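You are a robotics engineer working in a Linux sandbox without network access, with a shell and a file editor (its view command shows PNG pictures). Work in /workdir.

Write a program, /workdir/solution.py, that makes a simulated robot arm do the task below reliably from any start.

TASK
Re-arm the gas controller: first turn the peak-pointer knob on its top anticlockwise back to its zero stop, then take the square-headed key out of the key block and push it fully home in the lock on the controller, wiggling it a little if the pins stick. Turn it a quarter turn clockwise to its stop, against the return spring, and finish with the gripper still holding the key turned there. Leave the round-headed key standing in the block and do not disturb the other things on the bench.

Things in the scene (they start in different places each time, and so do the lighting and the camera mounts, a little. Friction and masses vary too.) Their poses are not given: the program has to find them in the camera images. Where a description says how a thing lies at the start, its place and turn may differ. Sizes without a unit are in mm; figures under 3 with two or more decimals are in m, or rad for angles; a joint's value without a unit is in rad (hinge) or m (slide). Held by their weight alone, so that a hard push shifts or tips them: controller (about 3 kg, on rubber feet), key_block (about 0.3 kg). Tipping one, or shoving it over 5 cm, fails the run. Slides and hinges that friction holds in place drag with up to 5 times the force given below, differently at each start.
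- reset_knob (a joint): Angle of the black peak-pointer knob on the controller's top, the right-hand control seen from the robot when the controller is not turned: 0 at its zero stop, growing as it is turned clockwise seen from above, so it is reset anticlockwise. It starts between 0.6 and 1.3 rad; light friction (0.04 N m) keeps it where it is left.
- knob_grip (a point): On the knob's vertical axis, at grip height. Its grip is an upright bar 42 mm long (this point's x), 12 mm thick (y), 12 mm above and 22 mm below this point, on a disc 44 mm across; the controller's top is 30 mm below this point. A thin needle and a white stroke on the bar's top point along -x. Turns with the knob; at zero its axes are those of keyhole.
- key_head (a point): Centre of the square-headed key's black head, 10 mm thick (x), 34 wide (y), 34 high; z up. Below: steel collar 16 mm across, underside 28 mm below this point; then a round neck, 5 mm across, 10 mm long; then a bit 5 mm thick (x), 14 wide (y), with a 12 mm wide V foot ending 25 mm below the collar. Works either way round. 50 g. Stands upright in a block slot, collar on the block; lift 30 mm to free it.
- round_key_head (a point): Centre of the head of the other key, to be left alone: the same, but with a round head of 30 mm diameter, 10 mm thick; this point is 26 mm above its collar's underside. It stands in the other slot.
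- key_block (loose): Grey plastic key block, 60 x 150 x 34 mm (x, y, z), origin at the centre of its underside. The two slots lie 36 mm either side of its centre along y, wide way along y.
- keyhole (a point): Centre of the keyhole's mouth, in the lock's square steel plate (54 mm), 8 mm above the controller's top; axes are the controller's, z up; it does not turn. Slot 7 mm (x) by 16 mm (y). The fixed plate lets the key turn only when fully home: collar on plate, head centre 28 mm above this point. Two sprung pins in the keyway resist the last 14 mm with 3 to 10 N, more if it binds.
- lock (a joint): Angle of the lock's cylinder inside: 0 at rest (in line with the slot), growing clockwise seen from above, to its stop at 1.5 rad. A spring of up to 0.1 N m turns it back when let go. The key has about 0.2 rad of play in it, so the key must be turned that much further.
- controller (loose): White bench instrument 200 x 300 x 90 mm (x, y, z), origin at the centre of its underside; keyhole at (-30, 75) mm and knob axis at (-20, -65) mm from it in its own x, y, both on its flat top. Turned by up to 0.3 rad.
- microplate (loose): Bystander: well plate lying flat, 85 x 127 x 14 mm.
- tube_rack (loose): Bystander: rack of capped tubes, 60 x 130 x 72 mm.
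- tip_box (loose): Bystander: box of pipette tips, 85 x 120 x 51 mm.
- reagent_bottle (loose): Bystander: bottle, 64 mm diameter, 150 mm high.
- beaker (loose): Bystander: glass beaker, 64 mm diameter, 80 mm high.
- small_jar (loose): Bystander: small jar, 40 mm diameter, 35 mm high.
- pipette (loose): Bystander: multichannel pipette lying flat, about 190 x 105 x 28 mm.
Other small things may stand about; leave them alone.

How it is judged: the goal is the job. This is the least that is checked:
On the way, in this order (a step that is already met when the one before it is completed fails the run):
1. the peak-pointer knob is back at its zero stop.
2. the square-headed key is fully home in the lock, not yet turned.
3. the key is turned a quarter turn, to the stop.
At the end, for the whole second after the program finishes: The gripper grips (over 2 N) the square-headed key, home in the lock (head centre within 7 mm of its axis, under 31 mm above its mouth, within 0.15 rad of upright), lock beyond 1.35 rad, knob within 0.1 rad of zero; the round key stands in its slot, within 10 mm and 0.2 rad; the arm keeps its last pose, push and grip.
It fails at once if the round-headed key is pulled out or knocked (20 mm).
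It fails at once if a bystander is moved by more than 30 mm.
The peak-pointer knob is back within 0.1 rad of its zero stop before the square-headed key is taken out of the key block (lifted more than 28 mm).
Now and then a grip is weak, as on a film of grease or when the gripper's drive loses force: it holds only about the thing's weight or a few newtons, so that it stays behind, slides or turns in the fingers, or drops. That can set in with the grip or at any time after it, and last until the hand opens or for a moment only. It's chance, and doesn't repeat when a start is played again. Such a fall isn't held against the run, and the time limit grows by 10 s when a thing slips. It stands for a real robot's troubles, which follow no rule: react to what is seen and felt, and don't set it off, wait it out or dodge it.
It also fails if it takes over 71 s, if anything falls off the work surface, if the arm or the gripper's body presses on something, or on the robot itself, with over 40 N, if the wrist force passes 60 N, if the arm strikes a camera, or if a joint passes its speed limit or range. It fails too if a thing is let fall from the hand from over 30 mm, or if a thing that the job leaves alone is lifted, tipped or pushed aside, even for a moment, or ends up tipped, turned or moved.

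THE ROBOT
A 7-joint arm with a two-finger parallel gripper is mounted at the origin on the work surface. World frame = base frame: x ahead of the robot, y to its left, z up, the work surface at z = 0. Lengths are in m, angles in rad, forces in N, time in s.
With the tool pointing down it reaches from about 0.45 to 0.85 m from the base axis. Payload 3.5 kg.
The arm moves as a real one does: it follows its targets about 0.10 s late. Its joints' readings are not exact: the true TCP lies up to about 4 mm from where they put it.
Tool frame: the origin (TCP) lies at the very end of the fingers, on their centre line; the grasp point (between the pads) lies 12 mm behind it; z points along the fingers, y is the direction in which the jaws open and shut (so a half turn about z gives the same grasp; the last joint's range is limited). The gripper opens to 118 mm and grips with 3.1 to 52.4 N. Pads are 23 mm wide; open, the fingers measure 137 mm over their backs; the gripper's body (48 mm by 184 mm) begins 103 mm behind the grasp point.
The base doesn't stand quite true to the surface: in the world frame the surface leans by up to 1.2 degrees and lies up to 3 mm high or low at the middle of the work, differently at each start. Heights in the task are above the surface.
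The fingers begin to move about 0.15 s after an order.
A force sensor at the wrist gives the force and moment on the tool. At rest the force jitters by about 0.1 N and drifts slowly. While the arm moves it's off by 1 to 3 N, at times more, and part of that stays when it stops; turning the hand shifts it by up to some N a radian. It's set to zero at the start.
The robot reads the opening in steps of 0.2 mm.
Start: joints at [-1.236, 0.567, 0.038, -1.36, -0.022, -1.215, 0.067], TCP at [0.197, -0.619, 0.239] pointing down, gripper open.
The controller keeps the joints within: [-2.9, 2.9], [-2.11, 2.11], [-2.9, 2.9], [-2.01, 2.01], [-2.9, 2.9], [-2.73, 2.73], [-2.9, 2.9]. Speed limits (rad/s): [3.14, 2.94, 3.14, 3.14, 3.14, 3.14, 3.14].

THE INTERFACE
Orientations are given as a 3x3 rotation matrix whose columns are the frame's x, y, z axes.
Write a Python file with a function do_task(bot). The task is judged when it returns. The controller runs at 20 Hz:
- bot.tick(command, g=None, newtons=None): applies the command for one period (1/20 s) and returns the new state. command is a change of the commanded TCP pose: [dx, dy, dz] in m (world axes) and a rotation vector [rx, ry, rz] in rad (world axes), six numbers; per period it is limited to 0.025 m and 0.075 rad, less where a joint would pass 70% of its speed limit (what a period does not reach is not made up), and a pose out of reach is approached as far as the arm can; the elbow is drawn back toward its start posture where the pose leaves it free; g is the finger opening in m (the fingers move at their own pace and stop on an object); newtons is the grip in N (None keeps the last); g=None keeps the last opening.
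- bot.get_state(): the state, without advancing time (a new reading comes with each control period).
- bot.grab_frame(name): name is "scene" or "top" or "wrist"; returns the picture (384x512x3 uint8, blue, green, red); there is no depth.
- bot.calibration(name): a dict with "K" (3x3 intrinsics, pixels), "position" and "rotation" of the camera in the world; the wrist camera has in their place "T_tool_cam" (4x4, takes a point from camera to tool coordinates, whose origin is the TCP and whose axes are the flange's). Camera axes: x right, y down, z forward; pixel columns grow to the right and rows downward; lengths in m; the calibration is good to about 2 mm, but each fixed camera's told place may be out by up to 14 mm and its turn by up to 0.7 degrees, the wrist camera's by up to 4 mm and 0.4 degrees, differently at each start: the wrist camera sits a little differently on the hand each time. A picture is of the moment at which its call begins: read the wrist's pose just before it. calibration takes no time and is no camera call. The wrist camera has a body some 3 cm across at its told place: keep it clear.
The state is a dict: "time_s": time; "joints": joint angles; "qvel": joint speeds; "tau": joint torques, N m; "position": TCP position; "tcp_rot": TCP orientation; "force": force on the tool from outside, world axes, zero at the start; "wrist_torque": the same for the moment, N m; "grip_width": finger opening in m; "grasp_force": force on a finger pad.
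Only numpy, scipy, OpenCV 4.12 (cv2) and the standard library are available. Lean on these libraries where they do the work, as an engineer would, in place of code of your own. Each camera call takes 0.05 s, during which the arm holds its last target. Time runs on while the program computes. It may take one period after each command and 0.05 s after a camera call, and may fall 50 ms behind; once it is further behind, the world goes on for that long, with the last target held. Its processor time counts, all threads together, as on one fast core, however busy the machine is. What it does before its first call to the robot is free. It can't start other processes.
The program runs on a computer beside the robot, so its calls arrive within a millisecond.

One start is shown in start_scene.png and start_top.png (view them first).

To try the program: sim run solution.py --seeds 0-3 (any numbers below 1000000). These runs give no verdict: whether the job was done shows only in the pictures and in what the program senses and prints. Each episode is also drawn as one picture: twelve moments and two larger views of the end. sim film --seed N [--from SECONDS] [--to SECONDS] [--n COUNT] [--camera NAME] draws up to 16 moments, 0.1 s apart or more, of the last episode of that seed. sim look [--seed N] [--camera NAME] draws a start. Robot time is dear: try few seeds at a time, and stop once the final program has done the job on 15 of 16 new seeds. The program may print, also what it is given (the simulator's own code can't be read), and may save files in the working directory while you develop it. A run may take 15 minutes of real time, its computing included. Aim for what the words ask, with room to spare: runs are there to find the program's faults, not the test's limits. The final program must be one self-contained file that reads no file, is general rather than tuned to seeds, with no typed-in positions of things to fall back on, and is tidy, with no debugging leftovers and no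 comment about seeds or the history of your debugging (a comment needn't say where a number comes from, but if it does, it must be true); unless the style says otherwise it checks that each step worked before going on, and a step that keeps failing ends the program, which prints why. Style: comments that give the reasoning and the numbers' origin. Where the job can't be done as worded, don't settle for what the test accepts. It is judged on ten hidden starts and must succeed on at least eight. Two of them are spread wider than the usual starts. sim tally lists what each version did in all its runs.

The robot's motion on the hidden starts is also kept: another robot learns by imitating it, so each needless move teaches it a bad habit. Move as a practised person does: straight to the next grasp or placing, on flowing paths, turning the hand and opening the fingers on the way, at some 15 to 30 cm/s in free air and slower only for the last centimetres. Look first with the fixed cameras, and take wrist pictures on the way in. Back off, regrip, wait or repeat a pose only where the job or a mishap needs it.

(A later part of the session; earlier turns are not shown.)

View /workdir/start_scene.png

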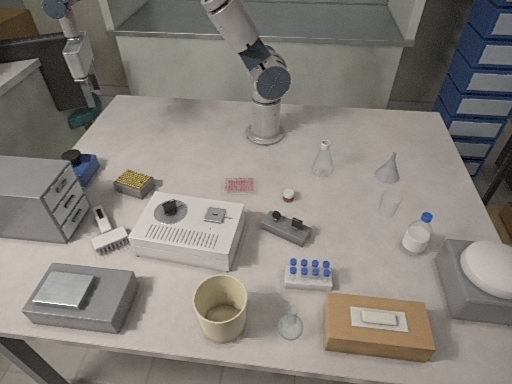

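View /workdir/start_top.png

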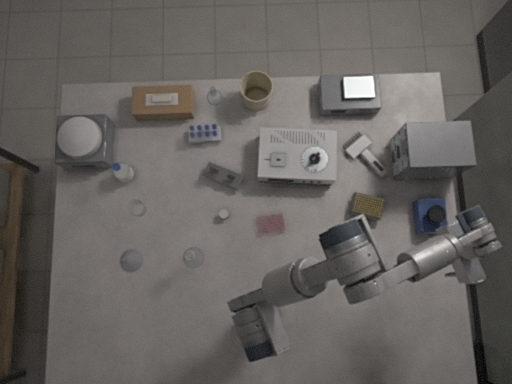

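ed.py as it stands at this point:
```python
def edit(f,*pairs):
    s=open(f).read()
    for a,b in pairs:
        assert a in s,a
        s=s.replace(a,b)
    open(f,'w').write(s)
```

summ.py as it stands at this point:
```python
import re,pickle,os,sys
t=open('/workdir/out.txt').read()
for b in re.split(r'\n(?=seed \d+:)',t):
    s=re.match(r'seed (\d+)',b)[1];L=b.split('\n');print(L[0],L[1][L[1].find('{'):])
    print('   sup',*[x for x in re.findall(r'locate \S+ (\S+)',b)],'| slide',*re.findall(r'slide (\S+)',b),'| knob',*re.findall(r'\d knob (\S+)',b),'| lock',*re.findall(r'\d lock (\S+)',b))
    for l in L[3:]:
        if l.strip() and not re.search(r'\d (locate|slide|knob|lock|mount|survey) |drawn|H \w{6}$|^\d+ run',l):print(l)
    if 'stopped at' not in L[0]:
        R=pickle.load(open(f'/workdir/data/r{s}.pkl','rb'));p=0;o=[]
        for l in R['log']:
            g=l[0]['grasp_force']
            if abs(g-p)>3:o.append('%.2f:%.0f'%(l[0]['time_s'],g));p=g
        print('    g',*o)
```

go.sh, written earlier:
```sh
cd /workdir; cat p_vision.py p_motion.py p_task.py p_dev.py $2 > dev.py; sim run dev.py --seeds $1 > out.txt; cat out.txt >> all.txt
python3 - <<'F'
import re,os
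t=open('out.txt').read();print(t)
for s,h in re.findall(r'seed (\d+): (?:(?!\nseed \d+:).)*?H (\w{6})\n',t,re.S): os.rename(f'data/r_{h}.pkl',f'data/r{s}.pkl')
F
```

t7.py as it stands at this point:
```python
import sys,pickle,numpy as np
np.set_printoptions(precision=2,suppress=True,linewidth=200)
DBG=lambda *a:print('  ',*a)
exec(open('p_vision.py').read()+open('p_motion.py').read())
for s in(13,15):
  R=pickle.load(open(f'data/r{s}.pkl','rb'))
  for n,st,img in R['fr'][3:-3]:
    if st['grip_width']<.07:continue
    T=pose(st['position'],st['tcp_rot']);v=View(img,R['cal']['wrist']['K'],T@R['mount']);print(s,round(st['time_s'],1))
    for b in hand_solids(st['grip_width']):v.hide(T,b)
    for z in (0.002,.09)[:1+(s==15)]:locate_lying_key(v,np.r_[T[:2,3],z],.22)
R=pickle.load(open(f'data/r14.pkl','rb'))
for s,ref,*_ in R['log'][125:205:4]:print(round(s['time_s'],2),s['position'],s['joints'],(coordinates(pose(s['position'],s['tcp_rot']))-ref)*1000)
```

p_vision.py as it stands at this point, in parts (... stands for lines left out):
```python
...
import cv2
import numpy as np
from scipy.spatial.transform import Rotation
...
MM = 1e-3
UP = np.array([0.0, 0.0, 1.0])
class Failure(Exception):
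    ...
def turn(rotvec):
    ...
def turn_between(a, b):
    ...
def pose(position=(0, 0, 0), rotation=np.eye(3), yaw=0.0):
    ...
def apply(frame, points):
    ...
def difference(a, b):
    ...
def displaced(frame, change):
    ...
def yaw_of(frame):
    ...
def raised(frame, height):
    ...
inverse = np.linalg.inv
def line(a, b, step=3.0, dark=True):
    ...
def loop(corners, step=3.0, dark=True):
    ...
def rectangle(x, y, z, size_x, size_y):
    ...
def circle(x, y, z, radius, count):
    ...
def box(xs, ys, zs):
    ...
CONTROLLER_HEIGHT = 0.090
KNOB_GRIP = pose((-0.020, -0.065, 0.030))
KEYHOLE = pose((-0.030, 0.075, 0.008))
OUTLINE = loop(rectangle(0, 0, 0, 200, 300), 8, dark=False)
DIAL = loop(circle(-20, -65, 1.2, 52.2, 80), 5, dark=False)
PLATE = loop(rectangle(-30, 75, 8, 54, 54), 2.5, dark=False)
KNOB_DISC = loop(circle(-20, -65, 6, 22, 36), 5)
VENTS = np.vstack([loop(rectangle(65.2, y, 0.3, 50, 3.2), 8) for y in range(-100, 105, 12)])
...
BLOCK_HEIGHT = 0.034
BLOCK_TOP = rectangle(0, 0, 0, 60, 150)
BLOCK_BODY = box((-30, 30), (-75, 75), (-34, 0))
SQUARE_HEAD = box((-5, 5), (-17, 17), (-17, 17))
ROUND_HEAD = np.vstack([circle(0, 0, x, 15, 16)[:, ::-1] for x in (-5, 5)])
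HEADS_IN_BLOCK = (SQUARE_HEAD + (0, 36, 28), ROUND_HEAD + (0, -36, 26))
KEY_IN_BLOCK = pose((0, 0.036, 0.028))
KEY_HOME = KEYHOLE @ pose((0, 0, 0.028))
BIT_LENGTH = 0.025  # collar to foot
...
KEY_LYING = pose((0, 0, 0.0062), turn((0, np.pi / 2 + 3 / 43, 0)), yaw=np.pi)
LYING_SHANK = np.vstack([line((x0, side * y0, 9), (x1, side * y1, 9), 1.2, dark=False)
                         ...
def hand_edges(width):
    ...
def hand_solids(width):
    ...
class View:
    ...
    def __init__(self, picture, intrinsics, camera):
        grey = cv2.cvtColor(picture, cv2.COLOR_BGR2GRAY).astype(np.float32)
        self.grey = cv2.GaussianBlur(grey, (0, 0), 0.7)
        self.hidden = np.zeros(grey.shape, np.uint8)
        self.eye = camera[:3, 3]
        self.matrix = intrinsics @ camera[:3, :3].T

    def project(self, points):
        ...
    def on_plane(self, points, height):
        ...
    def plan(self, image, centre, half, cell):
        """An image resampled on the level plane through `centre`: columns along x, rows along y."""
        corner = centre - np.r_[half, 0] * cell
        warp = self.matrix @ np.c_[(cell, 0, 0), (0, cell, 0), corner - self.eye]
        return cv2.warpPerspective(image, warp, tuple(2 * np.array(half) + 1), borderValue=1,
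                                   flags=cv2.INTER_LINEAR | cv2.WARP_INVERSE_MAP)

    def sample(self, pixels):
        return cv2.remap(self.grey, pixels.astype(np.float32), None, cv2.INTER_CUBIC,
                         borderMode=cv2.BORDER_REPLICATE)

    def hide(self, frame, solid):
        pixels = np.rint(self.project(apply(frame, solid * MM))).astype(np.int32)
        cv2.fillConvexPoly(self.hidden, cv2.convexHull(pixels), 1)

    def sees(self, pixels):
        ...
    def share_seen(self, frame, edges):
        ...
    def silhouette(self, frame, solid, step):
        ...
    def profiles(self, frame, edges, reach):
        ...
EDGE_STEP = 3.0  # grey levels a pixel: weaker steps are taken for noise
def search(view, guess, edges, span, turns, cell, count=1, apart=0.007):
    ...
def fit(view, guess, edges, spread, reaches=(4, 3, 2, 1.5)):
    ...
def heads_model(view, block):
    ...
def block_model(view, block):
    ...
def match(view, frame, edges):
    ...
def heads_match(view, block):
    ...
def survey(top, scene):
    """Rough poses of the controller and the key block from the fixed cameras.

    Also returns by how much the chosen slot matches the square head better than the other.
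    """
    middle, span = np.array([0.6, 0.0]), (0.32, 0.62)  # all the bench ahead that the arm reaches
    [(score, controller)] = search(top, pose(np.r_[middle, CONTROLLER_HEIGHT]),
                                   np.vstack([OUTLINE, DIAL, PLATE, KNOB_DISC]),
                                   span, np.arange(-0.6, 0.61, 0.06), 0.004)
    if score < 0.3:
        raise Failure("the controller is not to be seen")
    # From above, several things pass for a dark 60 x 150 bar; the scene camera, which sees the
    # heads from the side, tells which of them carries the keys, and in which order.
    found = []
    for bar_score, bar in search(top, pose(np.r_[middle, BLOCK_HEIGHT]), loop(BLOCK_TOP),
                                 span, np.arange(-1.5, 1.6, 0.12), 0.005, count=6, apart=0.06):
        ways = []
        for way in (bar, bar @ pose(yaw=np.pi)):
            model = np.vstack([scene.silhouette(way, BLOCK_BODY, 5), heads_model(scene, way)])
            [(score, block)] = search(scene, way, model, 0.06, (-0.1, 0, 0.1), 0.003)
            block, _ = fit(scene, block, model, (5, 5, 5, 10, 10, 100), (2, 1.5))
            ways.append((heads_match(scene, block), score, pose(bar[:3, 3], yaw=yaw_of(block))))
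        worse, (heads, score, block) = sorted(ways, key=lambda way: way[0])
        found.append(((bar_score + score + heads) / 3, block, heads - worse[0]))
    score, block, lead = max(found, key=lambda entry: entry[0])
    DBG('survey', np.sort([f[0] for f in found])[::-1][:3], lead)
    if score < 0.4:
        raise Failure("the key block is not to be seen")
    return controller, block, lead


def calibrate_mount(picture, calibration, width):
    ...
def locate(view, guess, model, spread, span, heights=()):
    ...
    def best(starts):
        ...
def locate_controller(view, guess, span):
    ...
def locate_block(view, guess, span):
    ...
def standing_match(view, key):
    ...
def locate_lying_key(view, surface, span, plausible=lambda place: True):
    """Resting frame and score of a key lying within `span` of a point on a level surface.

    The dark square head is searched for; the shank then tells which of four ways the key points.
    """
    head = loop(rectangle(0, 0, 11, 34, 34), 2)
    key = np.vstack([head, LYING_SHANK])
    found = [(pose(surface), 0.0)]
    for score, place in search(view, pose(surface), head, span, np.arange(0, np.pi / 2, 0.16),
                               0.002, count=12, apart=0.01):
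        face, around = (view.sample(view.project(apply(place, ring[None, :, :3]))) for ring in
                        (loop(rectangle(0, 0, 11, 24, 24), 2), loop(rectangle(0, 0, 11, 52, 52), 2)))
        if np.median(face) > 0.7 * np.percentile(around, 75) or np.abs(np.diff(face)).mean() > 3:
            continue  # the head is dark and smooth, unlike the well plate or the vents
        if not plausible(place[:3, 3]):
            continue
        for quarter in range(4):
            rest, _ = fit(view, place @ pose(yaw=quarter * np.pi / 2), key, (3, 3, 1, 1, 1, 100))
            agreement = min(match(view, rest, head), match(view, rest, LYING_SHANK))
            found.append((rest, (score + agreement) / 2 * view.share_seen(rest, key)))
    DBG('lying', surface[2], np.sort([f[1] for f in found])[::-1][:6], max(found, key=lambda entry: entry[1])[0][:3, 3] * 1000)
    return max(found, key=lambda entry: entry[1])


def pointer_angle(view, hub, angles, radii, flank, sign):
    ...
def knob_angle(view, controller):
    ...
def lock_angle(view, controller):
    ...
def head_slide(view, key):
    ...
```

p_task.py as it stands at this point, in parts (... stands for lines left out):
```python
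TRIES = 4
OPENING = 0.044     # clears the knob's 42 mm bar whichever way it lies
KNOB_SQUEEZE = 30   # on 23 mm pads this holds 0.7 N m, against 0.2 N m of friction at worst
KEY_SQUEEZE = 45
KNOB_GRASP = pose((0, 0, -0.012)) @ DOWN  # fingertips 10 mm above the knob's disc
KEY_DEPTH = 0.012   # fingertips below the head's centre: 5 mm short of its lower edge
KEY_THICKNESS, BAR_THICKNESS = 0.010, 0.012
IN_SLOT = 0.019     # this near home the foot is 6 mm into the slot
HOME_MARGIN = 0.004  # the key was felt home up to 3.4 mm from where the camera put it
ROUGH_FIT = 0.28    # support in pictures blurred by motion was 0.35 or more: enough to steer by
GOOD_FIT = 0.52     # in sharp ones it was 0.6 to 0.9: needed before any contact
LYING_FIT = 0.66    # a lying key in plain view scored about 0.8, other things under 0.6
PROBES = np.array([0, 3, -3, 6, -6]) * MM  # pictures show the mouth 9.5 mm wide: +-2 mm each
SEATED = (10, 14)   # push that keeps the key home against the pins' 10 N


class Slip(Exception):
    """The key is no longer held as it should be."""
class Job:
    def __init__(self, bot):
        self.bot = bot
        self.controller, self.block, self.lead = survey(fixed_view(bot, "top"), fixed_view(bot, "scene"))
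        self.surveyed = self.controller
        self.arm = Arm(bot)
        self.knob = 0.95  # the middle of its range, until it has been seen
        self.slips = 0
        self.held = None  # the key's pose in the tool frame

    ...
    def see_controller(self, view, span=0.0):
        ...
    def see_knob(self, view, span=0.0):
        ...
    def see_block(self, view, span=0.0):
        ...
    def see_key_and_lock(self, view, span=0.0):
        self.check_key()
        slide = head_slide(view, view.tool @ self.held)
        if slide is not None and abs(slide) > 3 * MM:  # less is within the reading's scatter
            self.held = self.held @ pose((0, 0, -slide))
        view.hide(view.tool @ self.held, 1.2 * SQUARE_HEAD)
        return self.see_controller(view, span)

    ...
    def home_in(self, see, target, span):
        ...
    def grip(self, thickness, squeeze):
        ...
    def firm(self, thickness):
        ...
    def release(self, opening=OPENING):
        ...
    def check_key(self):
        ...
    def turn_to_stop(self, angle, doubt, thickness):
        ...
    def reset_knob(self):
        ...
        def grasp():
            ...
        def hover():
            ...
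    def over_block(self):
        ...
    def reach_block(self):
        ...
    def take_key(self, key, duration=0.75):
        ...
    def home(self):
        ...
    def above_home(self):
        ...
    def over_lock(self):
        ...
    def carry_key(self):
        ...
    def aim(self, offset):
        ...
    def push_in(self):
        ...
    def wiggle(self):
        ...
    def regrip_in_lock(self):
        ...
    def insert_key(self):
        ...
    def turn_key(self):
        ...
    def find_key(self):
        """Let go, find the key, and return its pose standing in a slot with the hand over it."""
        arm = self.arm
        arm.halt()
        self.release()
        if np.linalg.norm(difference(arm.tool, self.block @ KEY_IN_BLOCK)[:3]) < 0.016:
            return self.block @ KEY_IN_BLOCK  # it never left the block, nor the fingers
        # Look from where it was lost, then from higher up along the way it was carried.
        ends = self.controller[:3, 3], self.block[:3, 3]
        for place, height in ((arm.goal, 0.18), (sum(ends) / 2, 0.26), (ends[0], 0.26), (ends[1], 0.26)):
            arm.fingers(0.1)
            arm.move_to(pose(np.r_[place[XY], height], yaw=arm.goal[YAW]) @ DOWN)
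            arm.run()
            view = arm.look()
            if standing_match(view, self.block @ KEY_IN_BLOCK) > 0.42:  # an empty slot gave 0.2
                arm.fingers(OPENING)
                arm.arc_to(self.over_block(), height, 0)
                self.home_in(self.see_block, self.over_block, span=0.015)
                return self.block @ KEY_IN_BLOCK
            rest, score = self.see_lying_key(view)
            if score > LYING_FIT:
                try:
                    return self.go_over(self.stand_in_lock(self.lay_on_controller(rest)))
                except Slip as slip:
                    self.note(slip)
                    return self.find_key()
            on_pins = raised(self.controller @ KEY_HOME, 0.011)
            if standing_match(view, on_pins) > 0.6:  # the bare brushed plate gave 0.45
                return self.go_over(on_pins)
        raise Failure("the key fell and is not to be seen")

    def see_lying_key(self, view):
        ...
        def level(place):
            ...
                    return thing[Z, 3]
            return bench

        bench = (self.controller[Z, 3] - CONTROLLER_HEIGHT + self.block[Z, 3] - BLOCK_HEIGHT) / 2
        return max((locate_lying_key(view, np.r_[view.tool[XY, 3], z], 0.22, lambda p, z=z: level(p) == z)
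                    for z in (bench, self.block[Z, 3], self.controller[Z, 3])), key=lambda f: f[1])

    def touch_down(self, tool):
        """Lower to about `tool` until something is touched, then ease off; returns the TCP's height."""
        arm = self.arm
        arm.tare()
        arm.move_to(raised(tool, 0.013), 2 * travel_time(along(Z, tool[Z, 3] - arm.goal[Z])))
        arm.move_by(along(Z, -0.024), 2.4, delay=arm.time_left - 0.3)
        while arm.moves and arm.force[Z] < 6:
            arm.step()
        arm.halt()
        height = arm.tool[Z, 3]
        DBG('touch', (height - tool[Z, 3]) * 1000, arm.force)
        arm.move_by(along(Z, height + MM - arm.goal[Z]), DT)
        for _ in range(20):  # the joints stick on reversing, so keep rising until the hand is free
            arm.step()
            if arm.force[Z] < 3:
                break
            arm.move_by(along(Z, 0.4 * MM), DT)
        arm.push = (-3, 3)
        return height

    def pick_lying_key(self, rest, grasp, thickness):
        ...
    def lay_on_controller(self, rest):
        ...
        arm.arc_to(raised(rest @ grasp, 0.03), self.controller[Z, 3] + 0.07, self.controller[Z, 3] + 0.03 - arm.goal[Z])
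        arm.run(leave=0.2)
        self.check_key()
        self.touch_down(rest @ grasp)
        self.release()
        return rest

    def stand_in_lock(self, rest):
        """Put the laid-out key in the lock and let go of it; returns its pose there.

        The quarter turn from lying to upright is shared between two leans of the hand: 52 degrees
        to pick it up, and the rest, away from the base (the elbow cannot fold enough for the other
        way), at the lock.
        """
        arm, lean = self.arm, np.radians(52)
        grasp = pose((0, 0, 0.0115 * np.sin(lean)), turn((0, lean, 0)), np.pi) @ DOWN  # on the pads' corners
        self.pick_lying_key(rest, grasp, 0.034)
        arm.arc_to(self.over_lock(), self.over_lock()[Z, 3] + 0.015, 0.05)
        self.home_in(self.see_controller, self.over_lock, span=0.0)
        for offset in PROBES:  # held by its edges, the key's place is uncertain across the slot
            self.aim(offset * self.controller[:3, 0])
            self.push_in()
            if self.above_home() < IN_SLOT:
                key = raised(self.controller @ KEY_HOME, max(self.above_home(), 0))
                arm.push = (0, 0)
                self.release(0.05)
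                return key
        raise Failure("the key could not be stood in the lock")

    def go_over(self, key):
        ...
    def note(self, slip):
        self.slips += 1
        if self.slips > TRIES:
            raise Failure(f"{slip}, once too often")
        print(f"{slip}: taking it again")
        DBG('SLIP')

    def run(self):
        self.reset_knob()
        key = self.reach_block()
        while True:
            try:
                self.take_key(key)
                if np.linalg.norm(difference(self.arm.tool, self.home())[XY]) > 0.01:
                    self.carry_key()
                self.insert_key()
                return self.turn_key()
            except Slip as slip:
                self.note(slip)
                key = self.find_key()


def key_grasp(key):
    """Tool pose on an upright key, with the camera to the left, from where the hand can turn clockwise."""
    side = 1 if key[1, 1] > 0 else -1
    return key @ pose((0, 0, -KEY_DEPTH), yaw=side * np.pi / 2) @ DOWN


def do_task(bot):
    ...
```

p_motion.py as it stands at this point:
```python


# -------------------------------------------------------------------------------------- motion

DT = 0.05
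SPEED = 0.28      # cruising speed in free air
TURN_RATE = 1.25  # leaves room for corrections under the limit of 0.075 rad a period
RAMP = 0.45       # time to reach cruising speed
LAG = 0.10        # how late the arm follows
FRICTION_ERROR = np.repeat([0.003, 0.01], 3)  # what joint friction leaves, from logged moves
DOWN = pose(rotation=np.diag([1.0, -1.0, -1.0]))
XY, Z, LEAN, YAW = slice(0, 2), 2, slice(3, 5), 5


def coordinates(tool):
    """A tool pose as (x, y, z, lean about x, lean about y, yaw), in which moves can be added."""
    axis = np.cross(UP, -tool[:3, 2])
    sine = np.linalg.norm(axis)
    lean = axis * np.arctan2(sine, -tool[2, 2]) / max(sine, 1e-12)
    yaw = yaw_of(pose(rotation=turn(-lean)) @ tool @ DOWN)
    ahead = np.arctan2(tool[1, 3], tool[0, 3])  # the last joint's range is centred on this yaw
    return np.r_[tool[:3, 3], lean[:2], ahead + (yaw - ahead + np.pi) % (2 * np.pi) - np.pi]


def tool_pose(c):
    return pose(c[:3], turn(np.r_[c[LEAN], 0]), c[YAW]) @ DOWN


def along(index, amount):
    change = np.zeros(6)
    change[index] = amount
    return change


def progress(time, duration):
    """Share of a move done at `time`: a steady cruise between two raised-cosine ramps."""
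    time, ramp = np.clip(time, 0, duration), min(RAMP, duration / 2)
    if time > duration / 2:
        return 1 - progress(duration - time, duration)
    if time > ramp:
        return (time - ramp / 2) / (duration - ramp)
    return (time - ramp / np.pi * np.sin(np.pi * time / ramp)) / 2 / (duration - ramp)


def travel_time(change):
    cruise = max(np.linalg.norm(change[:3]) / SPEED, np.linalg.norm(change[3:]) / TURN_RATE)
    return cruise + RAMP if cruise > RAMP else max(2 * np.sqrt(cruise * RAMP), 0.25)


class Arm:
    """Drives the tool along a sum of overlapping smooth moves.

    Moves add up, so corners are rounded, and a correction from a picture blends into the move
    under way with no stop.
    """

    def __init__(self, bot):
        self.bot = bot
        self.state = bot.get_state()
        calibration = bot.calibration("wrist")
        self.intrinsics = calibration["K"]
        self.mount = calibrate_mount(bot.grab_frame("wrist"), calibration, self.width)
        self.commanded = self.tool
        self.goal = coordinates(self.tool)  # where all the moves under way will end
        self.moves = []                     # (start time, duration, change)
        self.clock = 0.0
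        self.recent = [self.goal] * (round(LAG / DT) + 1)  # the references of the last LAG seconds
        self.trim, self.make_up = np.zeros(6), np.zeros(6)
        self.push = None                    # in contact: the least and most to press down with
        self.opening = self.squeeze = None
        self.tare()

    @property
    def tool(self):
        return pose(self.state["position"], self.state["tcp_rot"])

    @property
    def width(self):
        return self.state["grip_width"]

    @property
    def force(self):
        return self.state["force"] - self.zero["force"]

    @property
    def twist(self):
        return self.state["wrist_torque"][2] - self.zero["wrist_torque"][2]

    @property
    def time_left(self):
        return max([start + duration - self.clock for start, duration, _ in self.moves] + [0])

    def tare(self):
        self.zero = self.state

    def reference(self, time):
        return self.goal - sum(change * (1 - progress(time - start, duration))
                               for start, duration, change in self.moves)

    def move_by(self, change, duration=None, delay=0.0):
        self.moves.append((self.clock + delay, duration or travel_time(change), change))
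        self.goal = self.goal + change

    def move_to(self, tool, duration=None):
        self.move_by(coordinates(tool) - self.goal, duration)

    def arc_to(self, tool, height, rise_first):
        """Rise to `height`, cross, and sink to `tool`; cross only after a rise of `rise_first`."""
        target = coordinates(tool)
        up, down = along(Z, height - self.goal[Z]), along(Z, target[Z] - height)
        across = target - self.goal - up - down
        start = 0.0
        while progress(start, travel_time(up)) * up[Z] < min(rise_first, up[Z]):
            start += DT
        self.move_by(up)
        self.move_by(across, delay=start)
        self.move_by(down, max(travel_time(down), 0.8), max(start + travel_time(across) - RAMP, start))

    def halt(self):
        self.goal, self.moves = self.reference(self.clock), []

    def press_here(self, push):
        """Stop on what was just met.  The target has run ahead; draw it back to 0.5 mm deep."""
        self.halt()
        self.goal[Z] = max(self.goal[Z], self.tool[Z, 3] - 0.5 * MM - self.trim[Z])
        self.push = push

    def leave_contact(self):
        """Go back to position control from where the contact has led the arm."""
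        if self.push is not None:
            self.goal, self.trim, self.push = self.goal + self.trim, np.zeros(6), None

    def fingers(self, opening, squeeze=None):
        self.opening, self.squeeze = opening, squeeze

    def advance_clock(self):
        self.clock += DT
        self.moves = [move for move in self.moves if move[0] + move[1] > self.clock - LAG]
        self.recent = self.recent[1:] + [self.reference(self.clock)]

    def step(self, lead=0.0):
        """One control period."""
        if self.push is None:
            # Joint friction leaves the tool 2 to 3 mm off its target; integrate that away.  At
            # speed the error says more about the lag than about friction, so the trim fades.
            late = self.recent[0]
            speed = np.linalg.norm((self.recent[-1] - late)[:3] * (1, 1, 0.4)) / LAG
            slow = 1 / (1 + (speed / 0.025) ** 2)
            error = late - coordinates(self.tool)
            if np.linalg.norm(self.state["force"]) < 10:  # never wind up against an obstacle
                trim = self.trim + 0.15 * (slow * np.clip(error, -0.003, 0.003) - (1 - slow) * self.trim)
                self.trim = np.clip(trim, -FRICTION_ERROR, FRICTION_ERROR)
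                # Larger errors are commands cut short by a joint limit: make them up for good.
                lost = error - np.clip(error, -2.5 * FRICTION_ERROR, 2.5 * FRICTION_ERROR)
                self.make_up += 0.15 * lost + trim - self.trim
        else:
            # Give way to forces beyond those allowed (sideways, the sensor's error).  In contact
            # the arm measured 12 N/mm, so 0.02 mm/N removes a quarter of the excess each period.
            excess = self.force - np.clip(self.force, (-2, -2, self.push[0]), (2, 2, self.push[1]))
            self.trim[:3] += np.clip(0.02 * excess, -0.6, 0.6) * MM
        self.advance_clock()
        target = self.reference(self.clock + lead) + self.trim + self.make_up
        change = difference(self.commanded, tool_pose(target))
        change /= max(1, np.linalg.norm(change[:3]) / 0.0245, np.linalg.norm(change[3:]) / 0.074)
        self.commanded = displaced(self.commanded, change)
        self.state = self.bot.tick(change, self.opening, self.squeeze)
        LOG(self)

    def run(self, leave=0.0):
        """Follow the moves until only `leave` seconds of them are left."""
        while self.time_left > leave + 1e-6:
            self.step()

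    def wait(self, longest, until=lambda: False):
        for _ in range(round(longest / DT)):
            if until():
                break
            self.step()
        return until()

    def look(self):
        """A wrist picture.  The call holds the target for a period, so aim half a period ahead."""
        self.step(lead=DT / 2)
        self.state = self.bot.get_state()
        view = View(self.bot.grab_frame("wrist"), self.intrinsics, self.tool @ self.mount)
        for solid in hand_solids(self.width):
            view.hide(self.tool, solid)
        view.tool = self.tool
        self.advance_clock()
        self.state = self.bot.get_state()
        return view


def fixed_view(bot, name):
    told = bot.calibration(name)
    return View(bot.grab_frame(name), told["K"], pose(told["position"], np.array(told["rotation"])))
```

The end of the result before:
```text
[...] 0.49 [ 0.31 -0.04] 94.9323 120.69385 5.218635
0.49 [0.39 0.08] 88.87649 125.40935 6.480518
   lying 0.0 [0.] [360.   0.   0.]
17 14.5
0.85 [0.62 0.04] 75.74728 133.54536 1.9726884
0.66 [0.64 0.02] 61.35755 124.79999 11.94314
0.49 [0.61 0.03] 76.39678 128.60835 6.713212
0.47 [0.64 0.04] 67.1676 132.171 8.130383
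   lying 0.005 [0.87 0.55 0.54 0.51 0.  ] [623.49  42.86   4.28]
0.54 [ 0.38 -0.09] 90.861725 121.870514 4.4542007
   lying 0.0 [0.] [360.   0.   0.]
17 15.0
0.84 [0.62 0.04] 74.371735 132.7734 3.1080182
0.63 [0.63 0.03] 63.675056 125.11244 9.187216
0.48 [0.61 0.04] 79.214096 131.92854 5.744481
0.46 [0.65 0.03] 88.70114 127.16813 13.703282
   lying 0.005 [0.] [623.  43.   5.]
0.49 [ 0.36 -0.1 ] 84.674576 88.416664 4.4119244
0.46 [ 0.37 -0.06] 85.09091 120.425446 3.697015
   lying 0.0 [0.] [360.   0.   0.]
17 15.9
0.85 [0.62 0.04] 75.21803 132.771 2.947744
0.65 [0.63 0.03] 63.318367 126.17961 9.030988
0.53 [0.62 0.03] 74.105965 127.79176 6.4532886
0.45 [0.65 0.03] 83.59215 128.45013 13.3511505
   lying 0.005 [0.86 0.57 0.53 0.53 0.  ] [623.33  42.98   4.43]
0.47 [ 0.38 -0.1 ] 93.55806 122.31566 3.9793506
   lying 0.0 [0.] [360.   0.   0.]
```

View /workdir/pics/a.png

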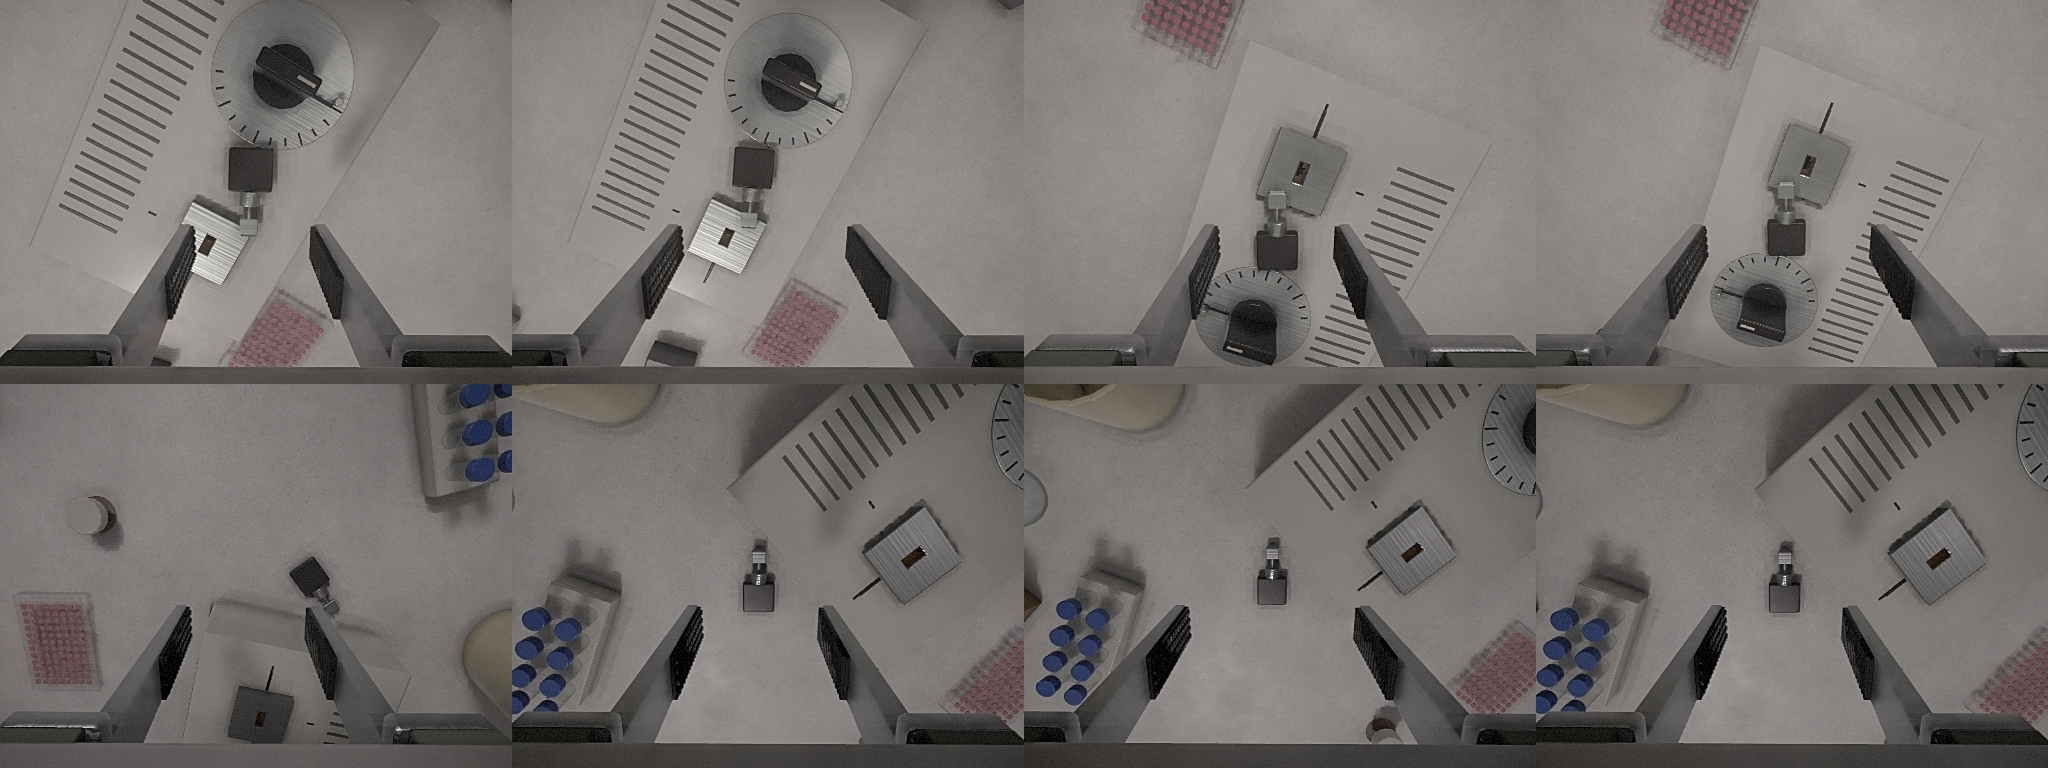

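```bash
cd /workdir; python3 - <<'E'
from ed import edit
s=open('p_vision.py').read()
a=s.index("        face, around =");b=s.index("        for quarter in range(4):")
edit('p_vision.py',(s[a:b],'''        face, around = (view.project(apply(place, loop(rectangle(0, 0, 11, size, size))[None, :, :3]))
                        for size in (24, 52))
        # In glare the head reached 0.57 of its surroundings' brightness, but it stays colourless,
        # unlike the well plate, whose rows of wells match a square quite well.
        dark = np.median(view.sample(face)) < 0.7 * np.percentile(view.sample(around), 75)
        colour = np.ptp(view.sample(face, view.picture).mean((0, 1)))
        if not (dark and colour < 12 and plausible(place[:3, 3])):
            continue
'''),('''    def sample(self, pixels):
        return cv2.remap(self.grey, pixels.astype(np.float32), None, cv2.INTER_CUBIC,
                         borderMode=cv2.BORDER_REPLICATE)''','''    def sample(self, pixels, image=None):
        return cv2.remap(self.grey if image is None else image, pixels.astype(np.float32), None,
                         cv2.INTER_CUBIC, borderMode=cv2.BORDER_REPLICATE)'''),
("        self.grey = cv2","        self.picture = picture\n        self.grey = cv2"))
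s=open('p_task.py').read()
a=s.index("    def touch_down(");b=s.index("    def stand_in_lock(")
edit('p_task.py',(s[a:b],'''    def touch_down(self, tool, push=(-3, 3)):
        """Lower to about `tool` until something is touched; returns the TCP's height there."""
        arm = self.arm
        arm.tare()
        arm.move_to(raised(tool, 0.013), 2 * travel_time(along(Z, tool[Z, 3] - arm.goal[Z])))
        arm.move_by(along(Z, -0.024), 2.4, delay=arm.time_left - 0.3)
        while arm.moves and arm.force[Z] < 6:
            arm.step()
        height = arm.tool[Z, 3]
        DBG('touch', (height - tool[Z, 3]) * 1000, arm.force)
        arm.press_here(push)
        for _ in range(20):  # the joints stick on reversing, so help the force control along
            if arm.force[Z] < push[1]:
                break
            arm.move_by(along(Z, 0.3 * MM), DT)
            arm.step()
        return height

    def look_down_on(self, rest, grasp, opening):
        """Go over a lying key and sight it again; `grasp` is a tool pose in its resting frame."""
        arm, height = self.arm, self.controller[Z, 3] + 0.065  # above the knob
        arm.arc_to(raised(rest @ grasp, height - rest[Z, 3]), max(arm.goal[Z], height), 0.02)
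        arm.wait(0.5, lambda: arm.tool[Z, 3] > height - 0.015)
        arm.fingers(0.07)  # out of the camera's way
        arm.run()
        rest, score = locate_lying_key(arm.look(), rest[:3, 3], 0.025)
        if score < LYING_FIT:
            raise Slip("the fallen key is not where it seemed to be")
        arm.fingers(opening)
        arm.move_to(raised(rest @ grasp, height - rest[Z, 3]))
        return rest

    def pick_lying_key(self, rest, grasp, thickness):
        """Grip a lying key from the sides, with the fingertips just off the surface."""
        arm = self.arm
        rest = self.look_down_on(rest, grasp, thickness + 0.012)
        rest = raised(rest, self.touch_down(rest @ grasp) - (rest @ grasp)[Z, 3])
        if not self.grip(thickness, KEY_SQUEEZE):
            raise Slip("the fingers missed the fallen key")
        self.held = inverse(arm.tool) @ rest @ KEY_LYING
        self.held[1, 3] = 0  # the pads centre it
        arm.leave_contact()

    def finger_room(self, tool, opening):
        """Gap between the fingers and the nearest known thing taller than their tips; the way out."""
        half = opening / MM / 2 + 10
        tips = apply(tool, box((-12, 0, 12), np.linspace(-half, half, 9), [0]) * MM)
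        gaps = [(1.0, UP)]
        for thing, size in ((self.controller, (0.1, 0.15)), (self.controller @ KEYHOLE, 0.027),
                            (self.controller @ KNOB_GRIP, 0.022), (self.block, (0.03, 0.075)),
                            (self.block @ pose((0, -0.036, 0.026)), (0.008, 0.015))):
            if thing[Z, 3] > tool[Z, 3] + 0.004:
                places = apply(inverse(thing), tips)[:, XY]
                beyond = np.abs(places) - size
                side = beyond.mean(0).argmax()
                gaps.append((beyond.max(1).min(), thing[:3, side] * np.sign(places[:, side].mean())))
        return min(gaps, key=lambda gap: gap[0])

    def top_grasp(self, rest, x):
        """Tool pose pointing down at `x` along a lying key, if possible with the camera over the bit."""
        grasp = pose((x, 0, 0), yaw=np.pi) @ DOWN
        twist = coordinates(rest @ grasp)[YAW] - np.arctan2(rest[1, 3], rest[0, 3])
        return grasp if abs(twist) < 2.4 else grasp @ pose(yaw=np.pi)  # the last joint ends at 2.9

    def slide_clear(self, rest, way):
        """Draw a key that lies against something 40 mm away, under the closed fingertips."""
        arm = self.arm
        press = pose(rest[:3, :3].T @ way * 0.008 + 0.011 * UP) @ self.top_grasp(rest, 0)
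        self.touch_down(self.look_down_on(rest, press, 0.002) @ press, push=(4, 10))
        arm.push, arm.yields = (4, 10), False
        arm.move_by(np.r_[0.04 * way, 0, 0, 0], 1.2)
        arm.run()
        arm.leave_contact()

    def lay_on_controller(self, rest, grasp, thickness):
        """Move a fallen key to the controller's far left corner, where the hand has room to lean."""
        arm, top = self.arm, self.controller[Z, 3]
        self.pick_lying_key(rest, grasp, thickness)
        rest = self.controller @ pose((0.055, 0.095, 0), yaw=np.pi / 2)
        arm.arc_to(raised(rest @ grasp, 0.03), top + 0.07, top + 0.05 - arm.goal[Z])
        arm.run(leave=0.2)
        self.check_key()
        self.touch_down(rest @ grasp)
        self.release()
        return rest

    def recover(self, rest):
        """Stand a lying key in the lock and return its pose, or first slide it clear: None."""
        options = []
        for x, thickness in ((0, 0.034), (-0.032, 0.015)):  # across the head, or across the collar
            grasp = self.top_grasp(rest, x)
            options.append((*self.finger_room(rest @ grasp, thickness + 0.012), grasp, thickness))
        gap, way, grasp, thickness = max(options, key=lambda option: min(option[0], 0.01))
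        DBG('room', [o[0] for o in options], way)
        if gap < 0.005:  # the arm strays up to 4 mm on the way down
            return self.slide_clear(rest, way)
        return self.go_over(self.stand_in_lock(self.lay_on_controller(rest, grasp, thickness)))

'''),('''                try:
                    return self.go_over(self.stand_in_lock(self.lay_on_controller(rest)))
                except Slip as slip:
                    self.note(slip)
                    return self.find_key()
''','''                return self.recover(rest)
'''),('''            return self.slide_clear(rest, way)
''','''            self.slide_clear(rest, way)
            raise Slip("the fallen key had to be slid clear")
'''),(", or first slide it clear: None.",", with the hand over it."),("arm.push, arm.yields = (4, 10), False","arm.yields = False"))
s=open('p_task.py').read()
a=s.index("    def note(");b=s.index("def key_grasp(")
edit('p_task.py',(s[a:b],'''    def run(self):
        self.reset_knob()
        for attempt in range(TRIES + 2):
            try:
                self.take_key(self.find_key() if attempt else self.reach_block())
                if np.linalg.norm(difference(self.arm.tool, self.home())[XY]) > 0.01:
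                    self.carry_key()
                self.insert_key()
                self.turn_key()
                return
            except Slip as slip:
                print(slip)
                DBG('SLIP')
        raise Failure("the key could not be kept in the fingers")


'''),("        self.slips = 0\n",""))
edit('p_motion.py',("            self.trim[:3] += np.clip(0.02 * excess, -0.6, 0.6) * MM","            self.trim[:3] += np.clip(0.02 * excess, -0.6, 0.6) * MM * (self.yields, self.yields, 1)"),
("        self.opening = self.squeeze","        self.yields = True                  # in contact: whether to give way sideways\n        self.opening = self.squeeze"),
("            self.goal, self.trim, self.push = self.goal + self.trim, np.zeros(6), None","            self.goal, self.trim = self.goal + self.trim, np.zeros(6)\n        self.push, self.yields = None, True"))
E
python3 t7.py | head -22; bash go.sh 13-14 x_drop.py >/dev/null; python3 summ.py | grep -v -e stands -e '\[0.\]'; bash go.sh 16-17 x_drop.py >/dev/null; python3 summ.py | grep -v -e stands -e '\[0.\]'
```

```text
13 11.9
   lying 0.002 [0.64 0.6  0.6  0.59 0.58 0.57] [ 472.89 -254.47    2.75]
13 18.9
   lying 0.002 [0.71 0.67 0.63 0.58 0.54 0.52] [ 455.64 -130.14    2.2 ]
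13 22.8
   lying 0.002 [0.66 0.64 0.64 0.64 0.63 0.62] [ 495.28 -336.24    2.36]
13 24.2
   lying 0.002 [0.68 0.65 0.65 0.62 0.62 0.61] [ 496.28 -334.96    1.58]
15 11.8
   lying 0.002 [0.64 0.58 0.53 0.51 0.51 0.5 ] [654.8   92.01   2.61]
   lying 0.09 [0.65 0.59 0.56 0.54 0.53 0.51] [616.83 122.21  89.28]
15 12.7
   lying 0.002 [0.91 0.68 0.61 0.57 0.54 0.54] [653.52  91.95   2.43]
   lying 0.09 [0.69 0.57 0.55 0.52 0.51 0.51] [623.55 110.69  89.22]
6.81 [ 0.64 -0.09  0.17] [-0.24  0.57  0.24 -1.54 -0.15 -1.01 -0.25] [  3.35  -0.34   3.97  -1.18 -10.54   4.77]
7.01 [ 0.61 -0.06  0.17] [-0.21  0.52  0.24 -1.64 -0.14 -0.97 -0.33] [-0.42 -2.33  2.67 -2.48 -0.29  1.86]
7.21 [ 0.57 -0.02  0.17] [-0.16  0.45  0.25 -1.76 -0.14 -0.92 -0.43] [-0.25 -3.56  3.63 -3.49 -1.41 -1.92]
7.41 [0.53 0.02 0.17] [-0.1   0.39  0.26 -1.87 -0.13 -0.88 -0.53] [ 0.09 -3.1   3.54 -2.77 -1.61 -1.91]
7.61 [0.49 0.06 0.17] [-0.01  0.33  0.26 -1.96 -0.12 -0.84 -0.62] [ 0.63  0.51  3.52  0.63 -1.95  4.58]
7.81 [0.45 0.1  0.17] [ 0.24  0.31  0.06 -1.99 -0.03 -0.82 -0.78] [ 0.8   1.39  3.88  3.77 -2.07  5.06]
8.06 [0.41 0.15 0.17] [ 0.67  0.34 -0.3  -2.    0.13 -0.8  -1.01] [ 1.16  1.76  5.67  7.57 -5.89 -0.33]
8.26 [0.39 0.17 0.15] [ 0.86  0.42 -0.49 -2.    0.28 -0.76 -1.18] [ 2.67  3.1   5.42 12.02 -5.92  1.03]
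seed 13: ran (39.89 s, 0.39 s of it while the program computed) {'wrist_N': 26.74, 'joint_speed': 0.5}
   sup 0.833 0.85 0.833 0.783 0.792 0.768 0.738 0.784 | slide -0.5 | knob 1.422 1.311 0.01 | lock 1.515
    9.33 held 0.454 0.547 -11.819
    9.88 drop [0.44 0.2  0.12]
    forced
    10.18 SLIP
    10.73 lying 0.002 [0.94 0.6  0.59 0.57 0.47 0.45] [589.3  195.03   4.29]
    10.83 lying 0.037 [0.56 0.54 0.52 0.5  0.5  0.5 ] [442.6  102.43  36.52]
    10.83 room [np.float64(0.08699696922511904), np.float64(0.11980443705448066)] [ 0.99  0.1  -0.  ]
    12.69 lying 0.004 [0.91 0.56 0.56 0.55 0.5  0.46] [599.62 198.05   2.66]
    15.79 touch 0.04 [-1.92  0.37 12.27]
    21.44 touch 0.315 [-0.3   1.01  7.58]
    23.79 lying 0.093 [0.87 0.62 0.57 0.55 0.52 0.51] [ 558.11 -105.     91.26]
    26.54 touch -3.988 [-0.83  3.29  6.53]
    31.64 home [-0.12 -0.14  3.03] [ 2.56  0.74 15.67]
    35.49 held -0.227 0.284 -11.845
    36.14 home [ 0.99 -0.26  1.61] [-4.19  5.2  20.96]
    38.44 end True -1.832 [-1.59  2.36 10.97] 0.343
    done: the knob is at zero and the key is held at its stop
    g 3.83:30 5.68:0 9.33:45 10.08:0 15.79:6 15.84:10 15.99:13 16.04:9 16.09:5 16.14:1 16.39:45 21.79:0 26.54:3 26.69:6 26.94:3 27.14:0 27.34:45 31.84:0 35.49:44
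seed 14: ran (18.89 s, 0.19 s of it while the program computed) {'wrist_N': 36.37, 'joint_speed': 0.6}
   sup 0.863 0.832 0.792 0.583 0.68 0.882 0.832 0.872 | slide 2.0 2.0 2.0 | knob 1.059 1.085 -0.006 | lock 1.512
    9.44 held 0.385 0.119 -11.914
    the grip on the key weakened
    9.99 SLIP
    10.19 drop [0.4  0.17 0.05]
    forced
    10.49 SLIP
    11.79 held -0.434 0.756 -11.964
    15.24 home [ 0.85 -0.17  1.3 ] [-2.91  1.79 24.14]
    17.44 end True -1.801 [-1.02 -1.08  9.76] 0.345
    done: the knob is at zero and the key is held at its stop
    g 4.44:30 6.09:0 9.44:45 9.64:34 9.69:6 9.74:45 10.19:0 11.79:45
seed 16: ran (48.03 s, 0.42 s of it while the program computed) {'wrist_N': 26.89, 'joint_speed': 0.44}
   sup 0.853 0.864 0.873 0.675 0.743 0.824 0.809 0.785 | slide 4.0 | knob 0.715 0.733 -0.004 | lock 1.511
    9.18 held -0.066 0.593 -11.317
    10.53 drop [0.58 0.1  0.18]
    forced
    10.83 SLIP
    11.45 lying 0.005 [0.85 0.61 0.6  0.6  0.55 0.51] [727.64  -7.58   6.18]
    11.45 room [np.float64(-0.011413331574221752), np.float64(-0.0027854690947874128)] [ 0.1  1.  -0. ]
    13.87 lying 0.006 [0.73 0.59 0.59 0.53 0.51 0.47] [728.74 -10.9    5.32]
    16.97 touch 0.277 [-1.09  0.66  6.42]
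    the fallen key had to be slid clear
    18.17 SLIP
    19.57 lying 0.005 [0.77 0.58 0.57 0.57 0.56 0.56] [730.22  14.73   4.48]
    19.57 room [np.float64(0.011335964494202683), np.float64(0.020887287516309166)] [ 0.1  1.  -0. ]
    20.52 lying 0.004 [0.82 0.57 0.57 0.57 0.51 0.49] [730.43  14.05   4.49]
    23.62 touch 0.151 [-0.8   0.11  8.91]
    29.12 touch 1.012 [-1.13  0.63  8.19]
    31.48 lying 0.098 [0.85 0.61 0.53 0.5  0.5  0.47] [723.03 -82.25  97.42]
    34.42 touch -5.725 [-2.76  3.87  8.58]
    39.73 home [-0.21  0.08  3.63] [ 3.32  1.06 17.83]
    43.58 held -0.089 -0.061 -11.627
    44.33 home [ 1.07 -0.37  1.96] [-3.2   1.59 17.28]
    46.58 end True -1.819 [-1.32  2.48 10.09] 0.358
    done: the knob is at zero and the key is held at its stop
    g 3.93:30 5.33:0 9.18:45 10.73:0 16.97:3 17.27:6 17.97:3 18.52:0 23.62:5 24.12:2 24.42:45 29.47:0 34.38:3 35.17:0 35.38:45 39.92:0 43.58:44
seed 17: ran (45.36 s, 0.51 s of it while the program computed) {'wrist_N': 31.72, 'joint_speed': 0.44}
   sup 0.851 0.857 0.792 0.722 0.776 0.763 0.782 0.806 | slide 1.5 | knob 1.034 1.047 0.002 | lock 1.516
    9.38 held 0.029 0.745 -11.318
    11.18 drop [0.55 0.03 0.18]
    forced
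    11.48 SLIP
    12.03 lying 0.006 [0.55 0.54 0.51 0.51 0.47 0.44] [394.42  62.57   5.38]
    12.09 lying 0.092 [0.61 0.5  0.45 0.44 0.44 0.43] [596.09 -72.91  92.22]
    13.34 lying 0.006 [0.49 0.47 0.46 0.31 0.  ] [505.19 267.41   5.76]
    13.44 lying 0.092 [0.63 0.58 0.56 0.53 0.51 0.51] [590.1  -91.11  92.03]
    15.02 lying 0.092 [0.9  0.79 0.69 0.57 0.56 0.51] [659.18 -97.29  90.99]
    15.02 room [np.float64(0.022733006668552627), np.float64(-7.219706834002762e-05)] [ 1.   -0.08  0.01]
    17.75 lying 0.091 [0.88 0.69 0.61 0.54 0.52 0.52] [658.57 -97.01  91.47]
    20.05 touch 2.251 [-1.25  0.45  7.65]
    25.25 touch 1.66 [-1.41  0.03  7.08]
    29.51 lying 0.095 [0.9  0.61 0.59 0.57 0.55 0.49] [669.39 -68.71  94.75]
    32.41 touch -5.257 [-1.33  3.5   8.25]
    37.11 home [ 1.33 -0.32  4.12] [ 0.12  0.91 16.19]
    40.96 held -0.069 0.083 -11.78
    41.66 home [ 1.38 -0.38  2.63] [-3.21  1.27 16.62]
    43.91 end True -1.821 [-0.07  2.69  7.95] 0.373
    done: the knob is at zero and the key is held at its stop
    g 3.83:30 5.48:0 9.38:45 11.38:0 20.05:4 20.10:8 20.20:13 20.30:6 20.40:3 20.70:45 25.60:0 32.41:4 32.56:0 32.81:45 37.31:0 40.96:44
```

```bash
cd /workdir; grep -oP '\d knob \K.*' all.txt | sort -k2 -n | uniq | head -22 | tr '\n' ';'; echo;  grep -oP '\d lock \K.*' all.txt | sort -k2 -n | head -4 | tr '\n' ';'; grep -oP 'mount \K\S+' all.txt | sort -n | head -2;  grep -oP 'survey \K.*' all.txt | sort -u | head -5
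python3 - <<'E'
from ed import edit
edit('p_task.py',("LYING_FIT = 0.66    # a lying key in plain view scored about 0.8, other things under 0.6","LYING_FIT = 0.7     # a lying key in plain view scored 0.73 to 0.94, other things up to 0.65"),
('''        if slide is not None and abs(slide) > 3 * MM:  # less is within the reading's scatter
''','''        # Up to 3 mm is the reading's scatter, and only a push can move the key up in the fingers.
        if slide is not None and (abs(slide) if self.arm.push else slide) > 3 * MM:
'''))
edit('p_vision.py',("np.array([0.6, 0.0]), (0.32, 0.62)","np.array([0.58, 0.0]), (0.34, 0.62)"))
E
cat > x_f.py <<'E'
N=dict(n=0,last=1,carry=0)
def tick(s,c,g=None,n=None):
    if g==0 and N['last']!=0:N['n']+=1;N['t']=s.b.get_state()['time_s'];N['z']=s.b.get_state()['position'][2]
    N['last']=g;st=s.b.get_state()
    if g==0 and N['n']==1 and st['time_s']>N['t']+.5:n=3.1
    r=s.b.tick(c,.013 if g==0 and N['n']==3 and st['time_s']>N['t']+.4 and st['position'][2]<N['z']+.02 else g,n)
    if g==0 and N['n']==3 and st['time_s']>N['t']+.4 and r['grip_width']>.007: r=dict(r,grip_width=.0098,grasp_force=45.)
    return r
Proxy.tick=tick
_c=Job.carry_key
def carry(self):
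    N['carry']+=1
    if N['carry']==2:self.held=self.held@pose((0,-.0045,0))
    _c(self)
Job.carry_key=carry
E
bash go.sh 19-20 x_f.py >/dev/null; python3 summ.py
```

```text
0.11 -0.037;1.705 0.0;0.975 0.79;-0.062 4.017;1.38 24.912;1.422 25.063;0.7 26.95;-0.013 34.989;-0.003 35.86;-0.001 36.449;-0.004 43.141;-0.006 43.445;-0.006 43.497;-0.005 44.043;-0.004 44.121;-0.006 45.005;-0.008 52.942;0.007 56.925;0.012 58.288;-0.015 59.194;-0.008 59.247;-0.006 59.359;
1.511 60.211;1.513 63.452;1.516 68.031;1.507 69.061;0.85
0.85
[0.87 0.57 0.54] 0.168
[0.87 0.62 0.59] 0.128
[0.87 0.65 0.59] 0.145
[0.9  0.58 0.55] 0.215
[0.9  0.62 0.61] 0.201
seed 19: ran (29.05 s, 0.25 s of it while the program computed) {'wrist_N': 46.82, 'joint_speed': 0.34}
   sup 0.494 0.751 0.871 0.831 0.417 0.696 0.737 0.687 0.529 0.777 0.767 0.75 0.753 0.758 0.814 | slide 1.0 1.0 0.5 0.5 1.5 1.0 1.0 | knob 1.019 0.87 0.816 -0.006 | lock 1.512
    the knob is not at zero: gripping it again
    11.15 held -0.833 2.899 -12.526
    the key slid out of the fingers
    11.80 SLIP
    12.50 stands 0.758 1.0
    14.10 held -0.158 0.968 -11.572
    16.80 home [ 0.01 -0.05 20.04] [-2.93 -1.76 19.19]
    the pins stick: wiggling the key
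    20.10 home [ 1.7   1.47 18.72] [-6.62  1.4  38.89]
    the key caught on the plate: lifting it to try again
    21.30 home [ 1.33 -1.34 17.99] [-2.53 -2.39 30.8 ]
    the pins stick: wiggling the key
    23.65 home [ 0.33 -2.82 -4.78] [-2.22 -0.63 43.53]
    the pins stick: wiggling the key
    27.60 end True -1.817 [ 2.9   1.57 11.54] 0.37
    done: the knob is at zero and the key is held at its stop
    g 4.35:30 4.60:3 5.00:0 6.15:30 7.60:0 11.15:45 11.80:0 14.10:53 21.35:49
seed 20: ran (24.79 s, 0.14 s of it while the program computed) {'wrist_N': 42.27, 'joint_speed': 0.34}
   sup 0.906 0.877 0.823 0.78 0.627 0.725 0.712 0.713 0.879 0.827 0.789 0.777 0.821 | slide 7.5 0.0 -0.5 -0.5 -1.0 | knob 0.766 0.772 0.683 -0.016 | lock 1.508
    the knob is not at zero: gripping it again
    10.49 held 0.949 0.687 -11.718
    the key slid out of the fingers
    11.14 SLIP
    11.89 stands 0.834 1.0
    13.49 held 0.281 0.212 -11.834
    16.79 home [-0.41 -0.55 16.16] [-2.94  1.58 21.64]
    the pins stick: wiggling the key
    19.44 home [-0.08 -3.17 -6.69] [-0.21 -2.42 18.61]
    the pins stick: wiggling the key
    23.34 end True -1.806 [ 2.4   1.25 12.2 ] 0.393
    done: the knob is at zero and the key is held at its stop
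    g 3.44:30 3.69:3 4.09:0 5.24:30 6.59:0 10.49:45 11.14:0 13.49:45
```

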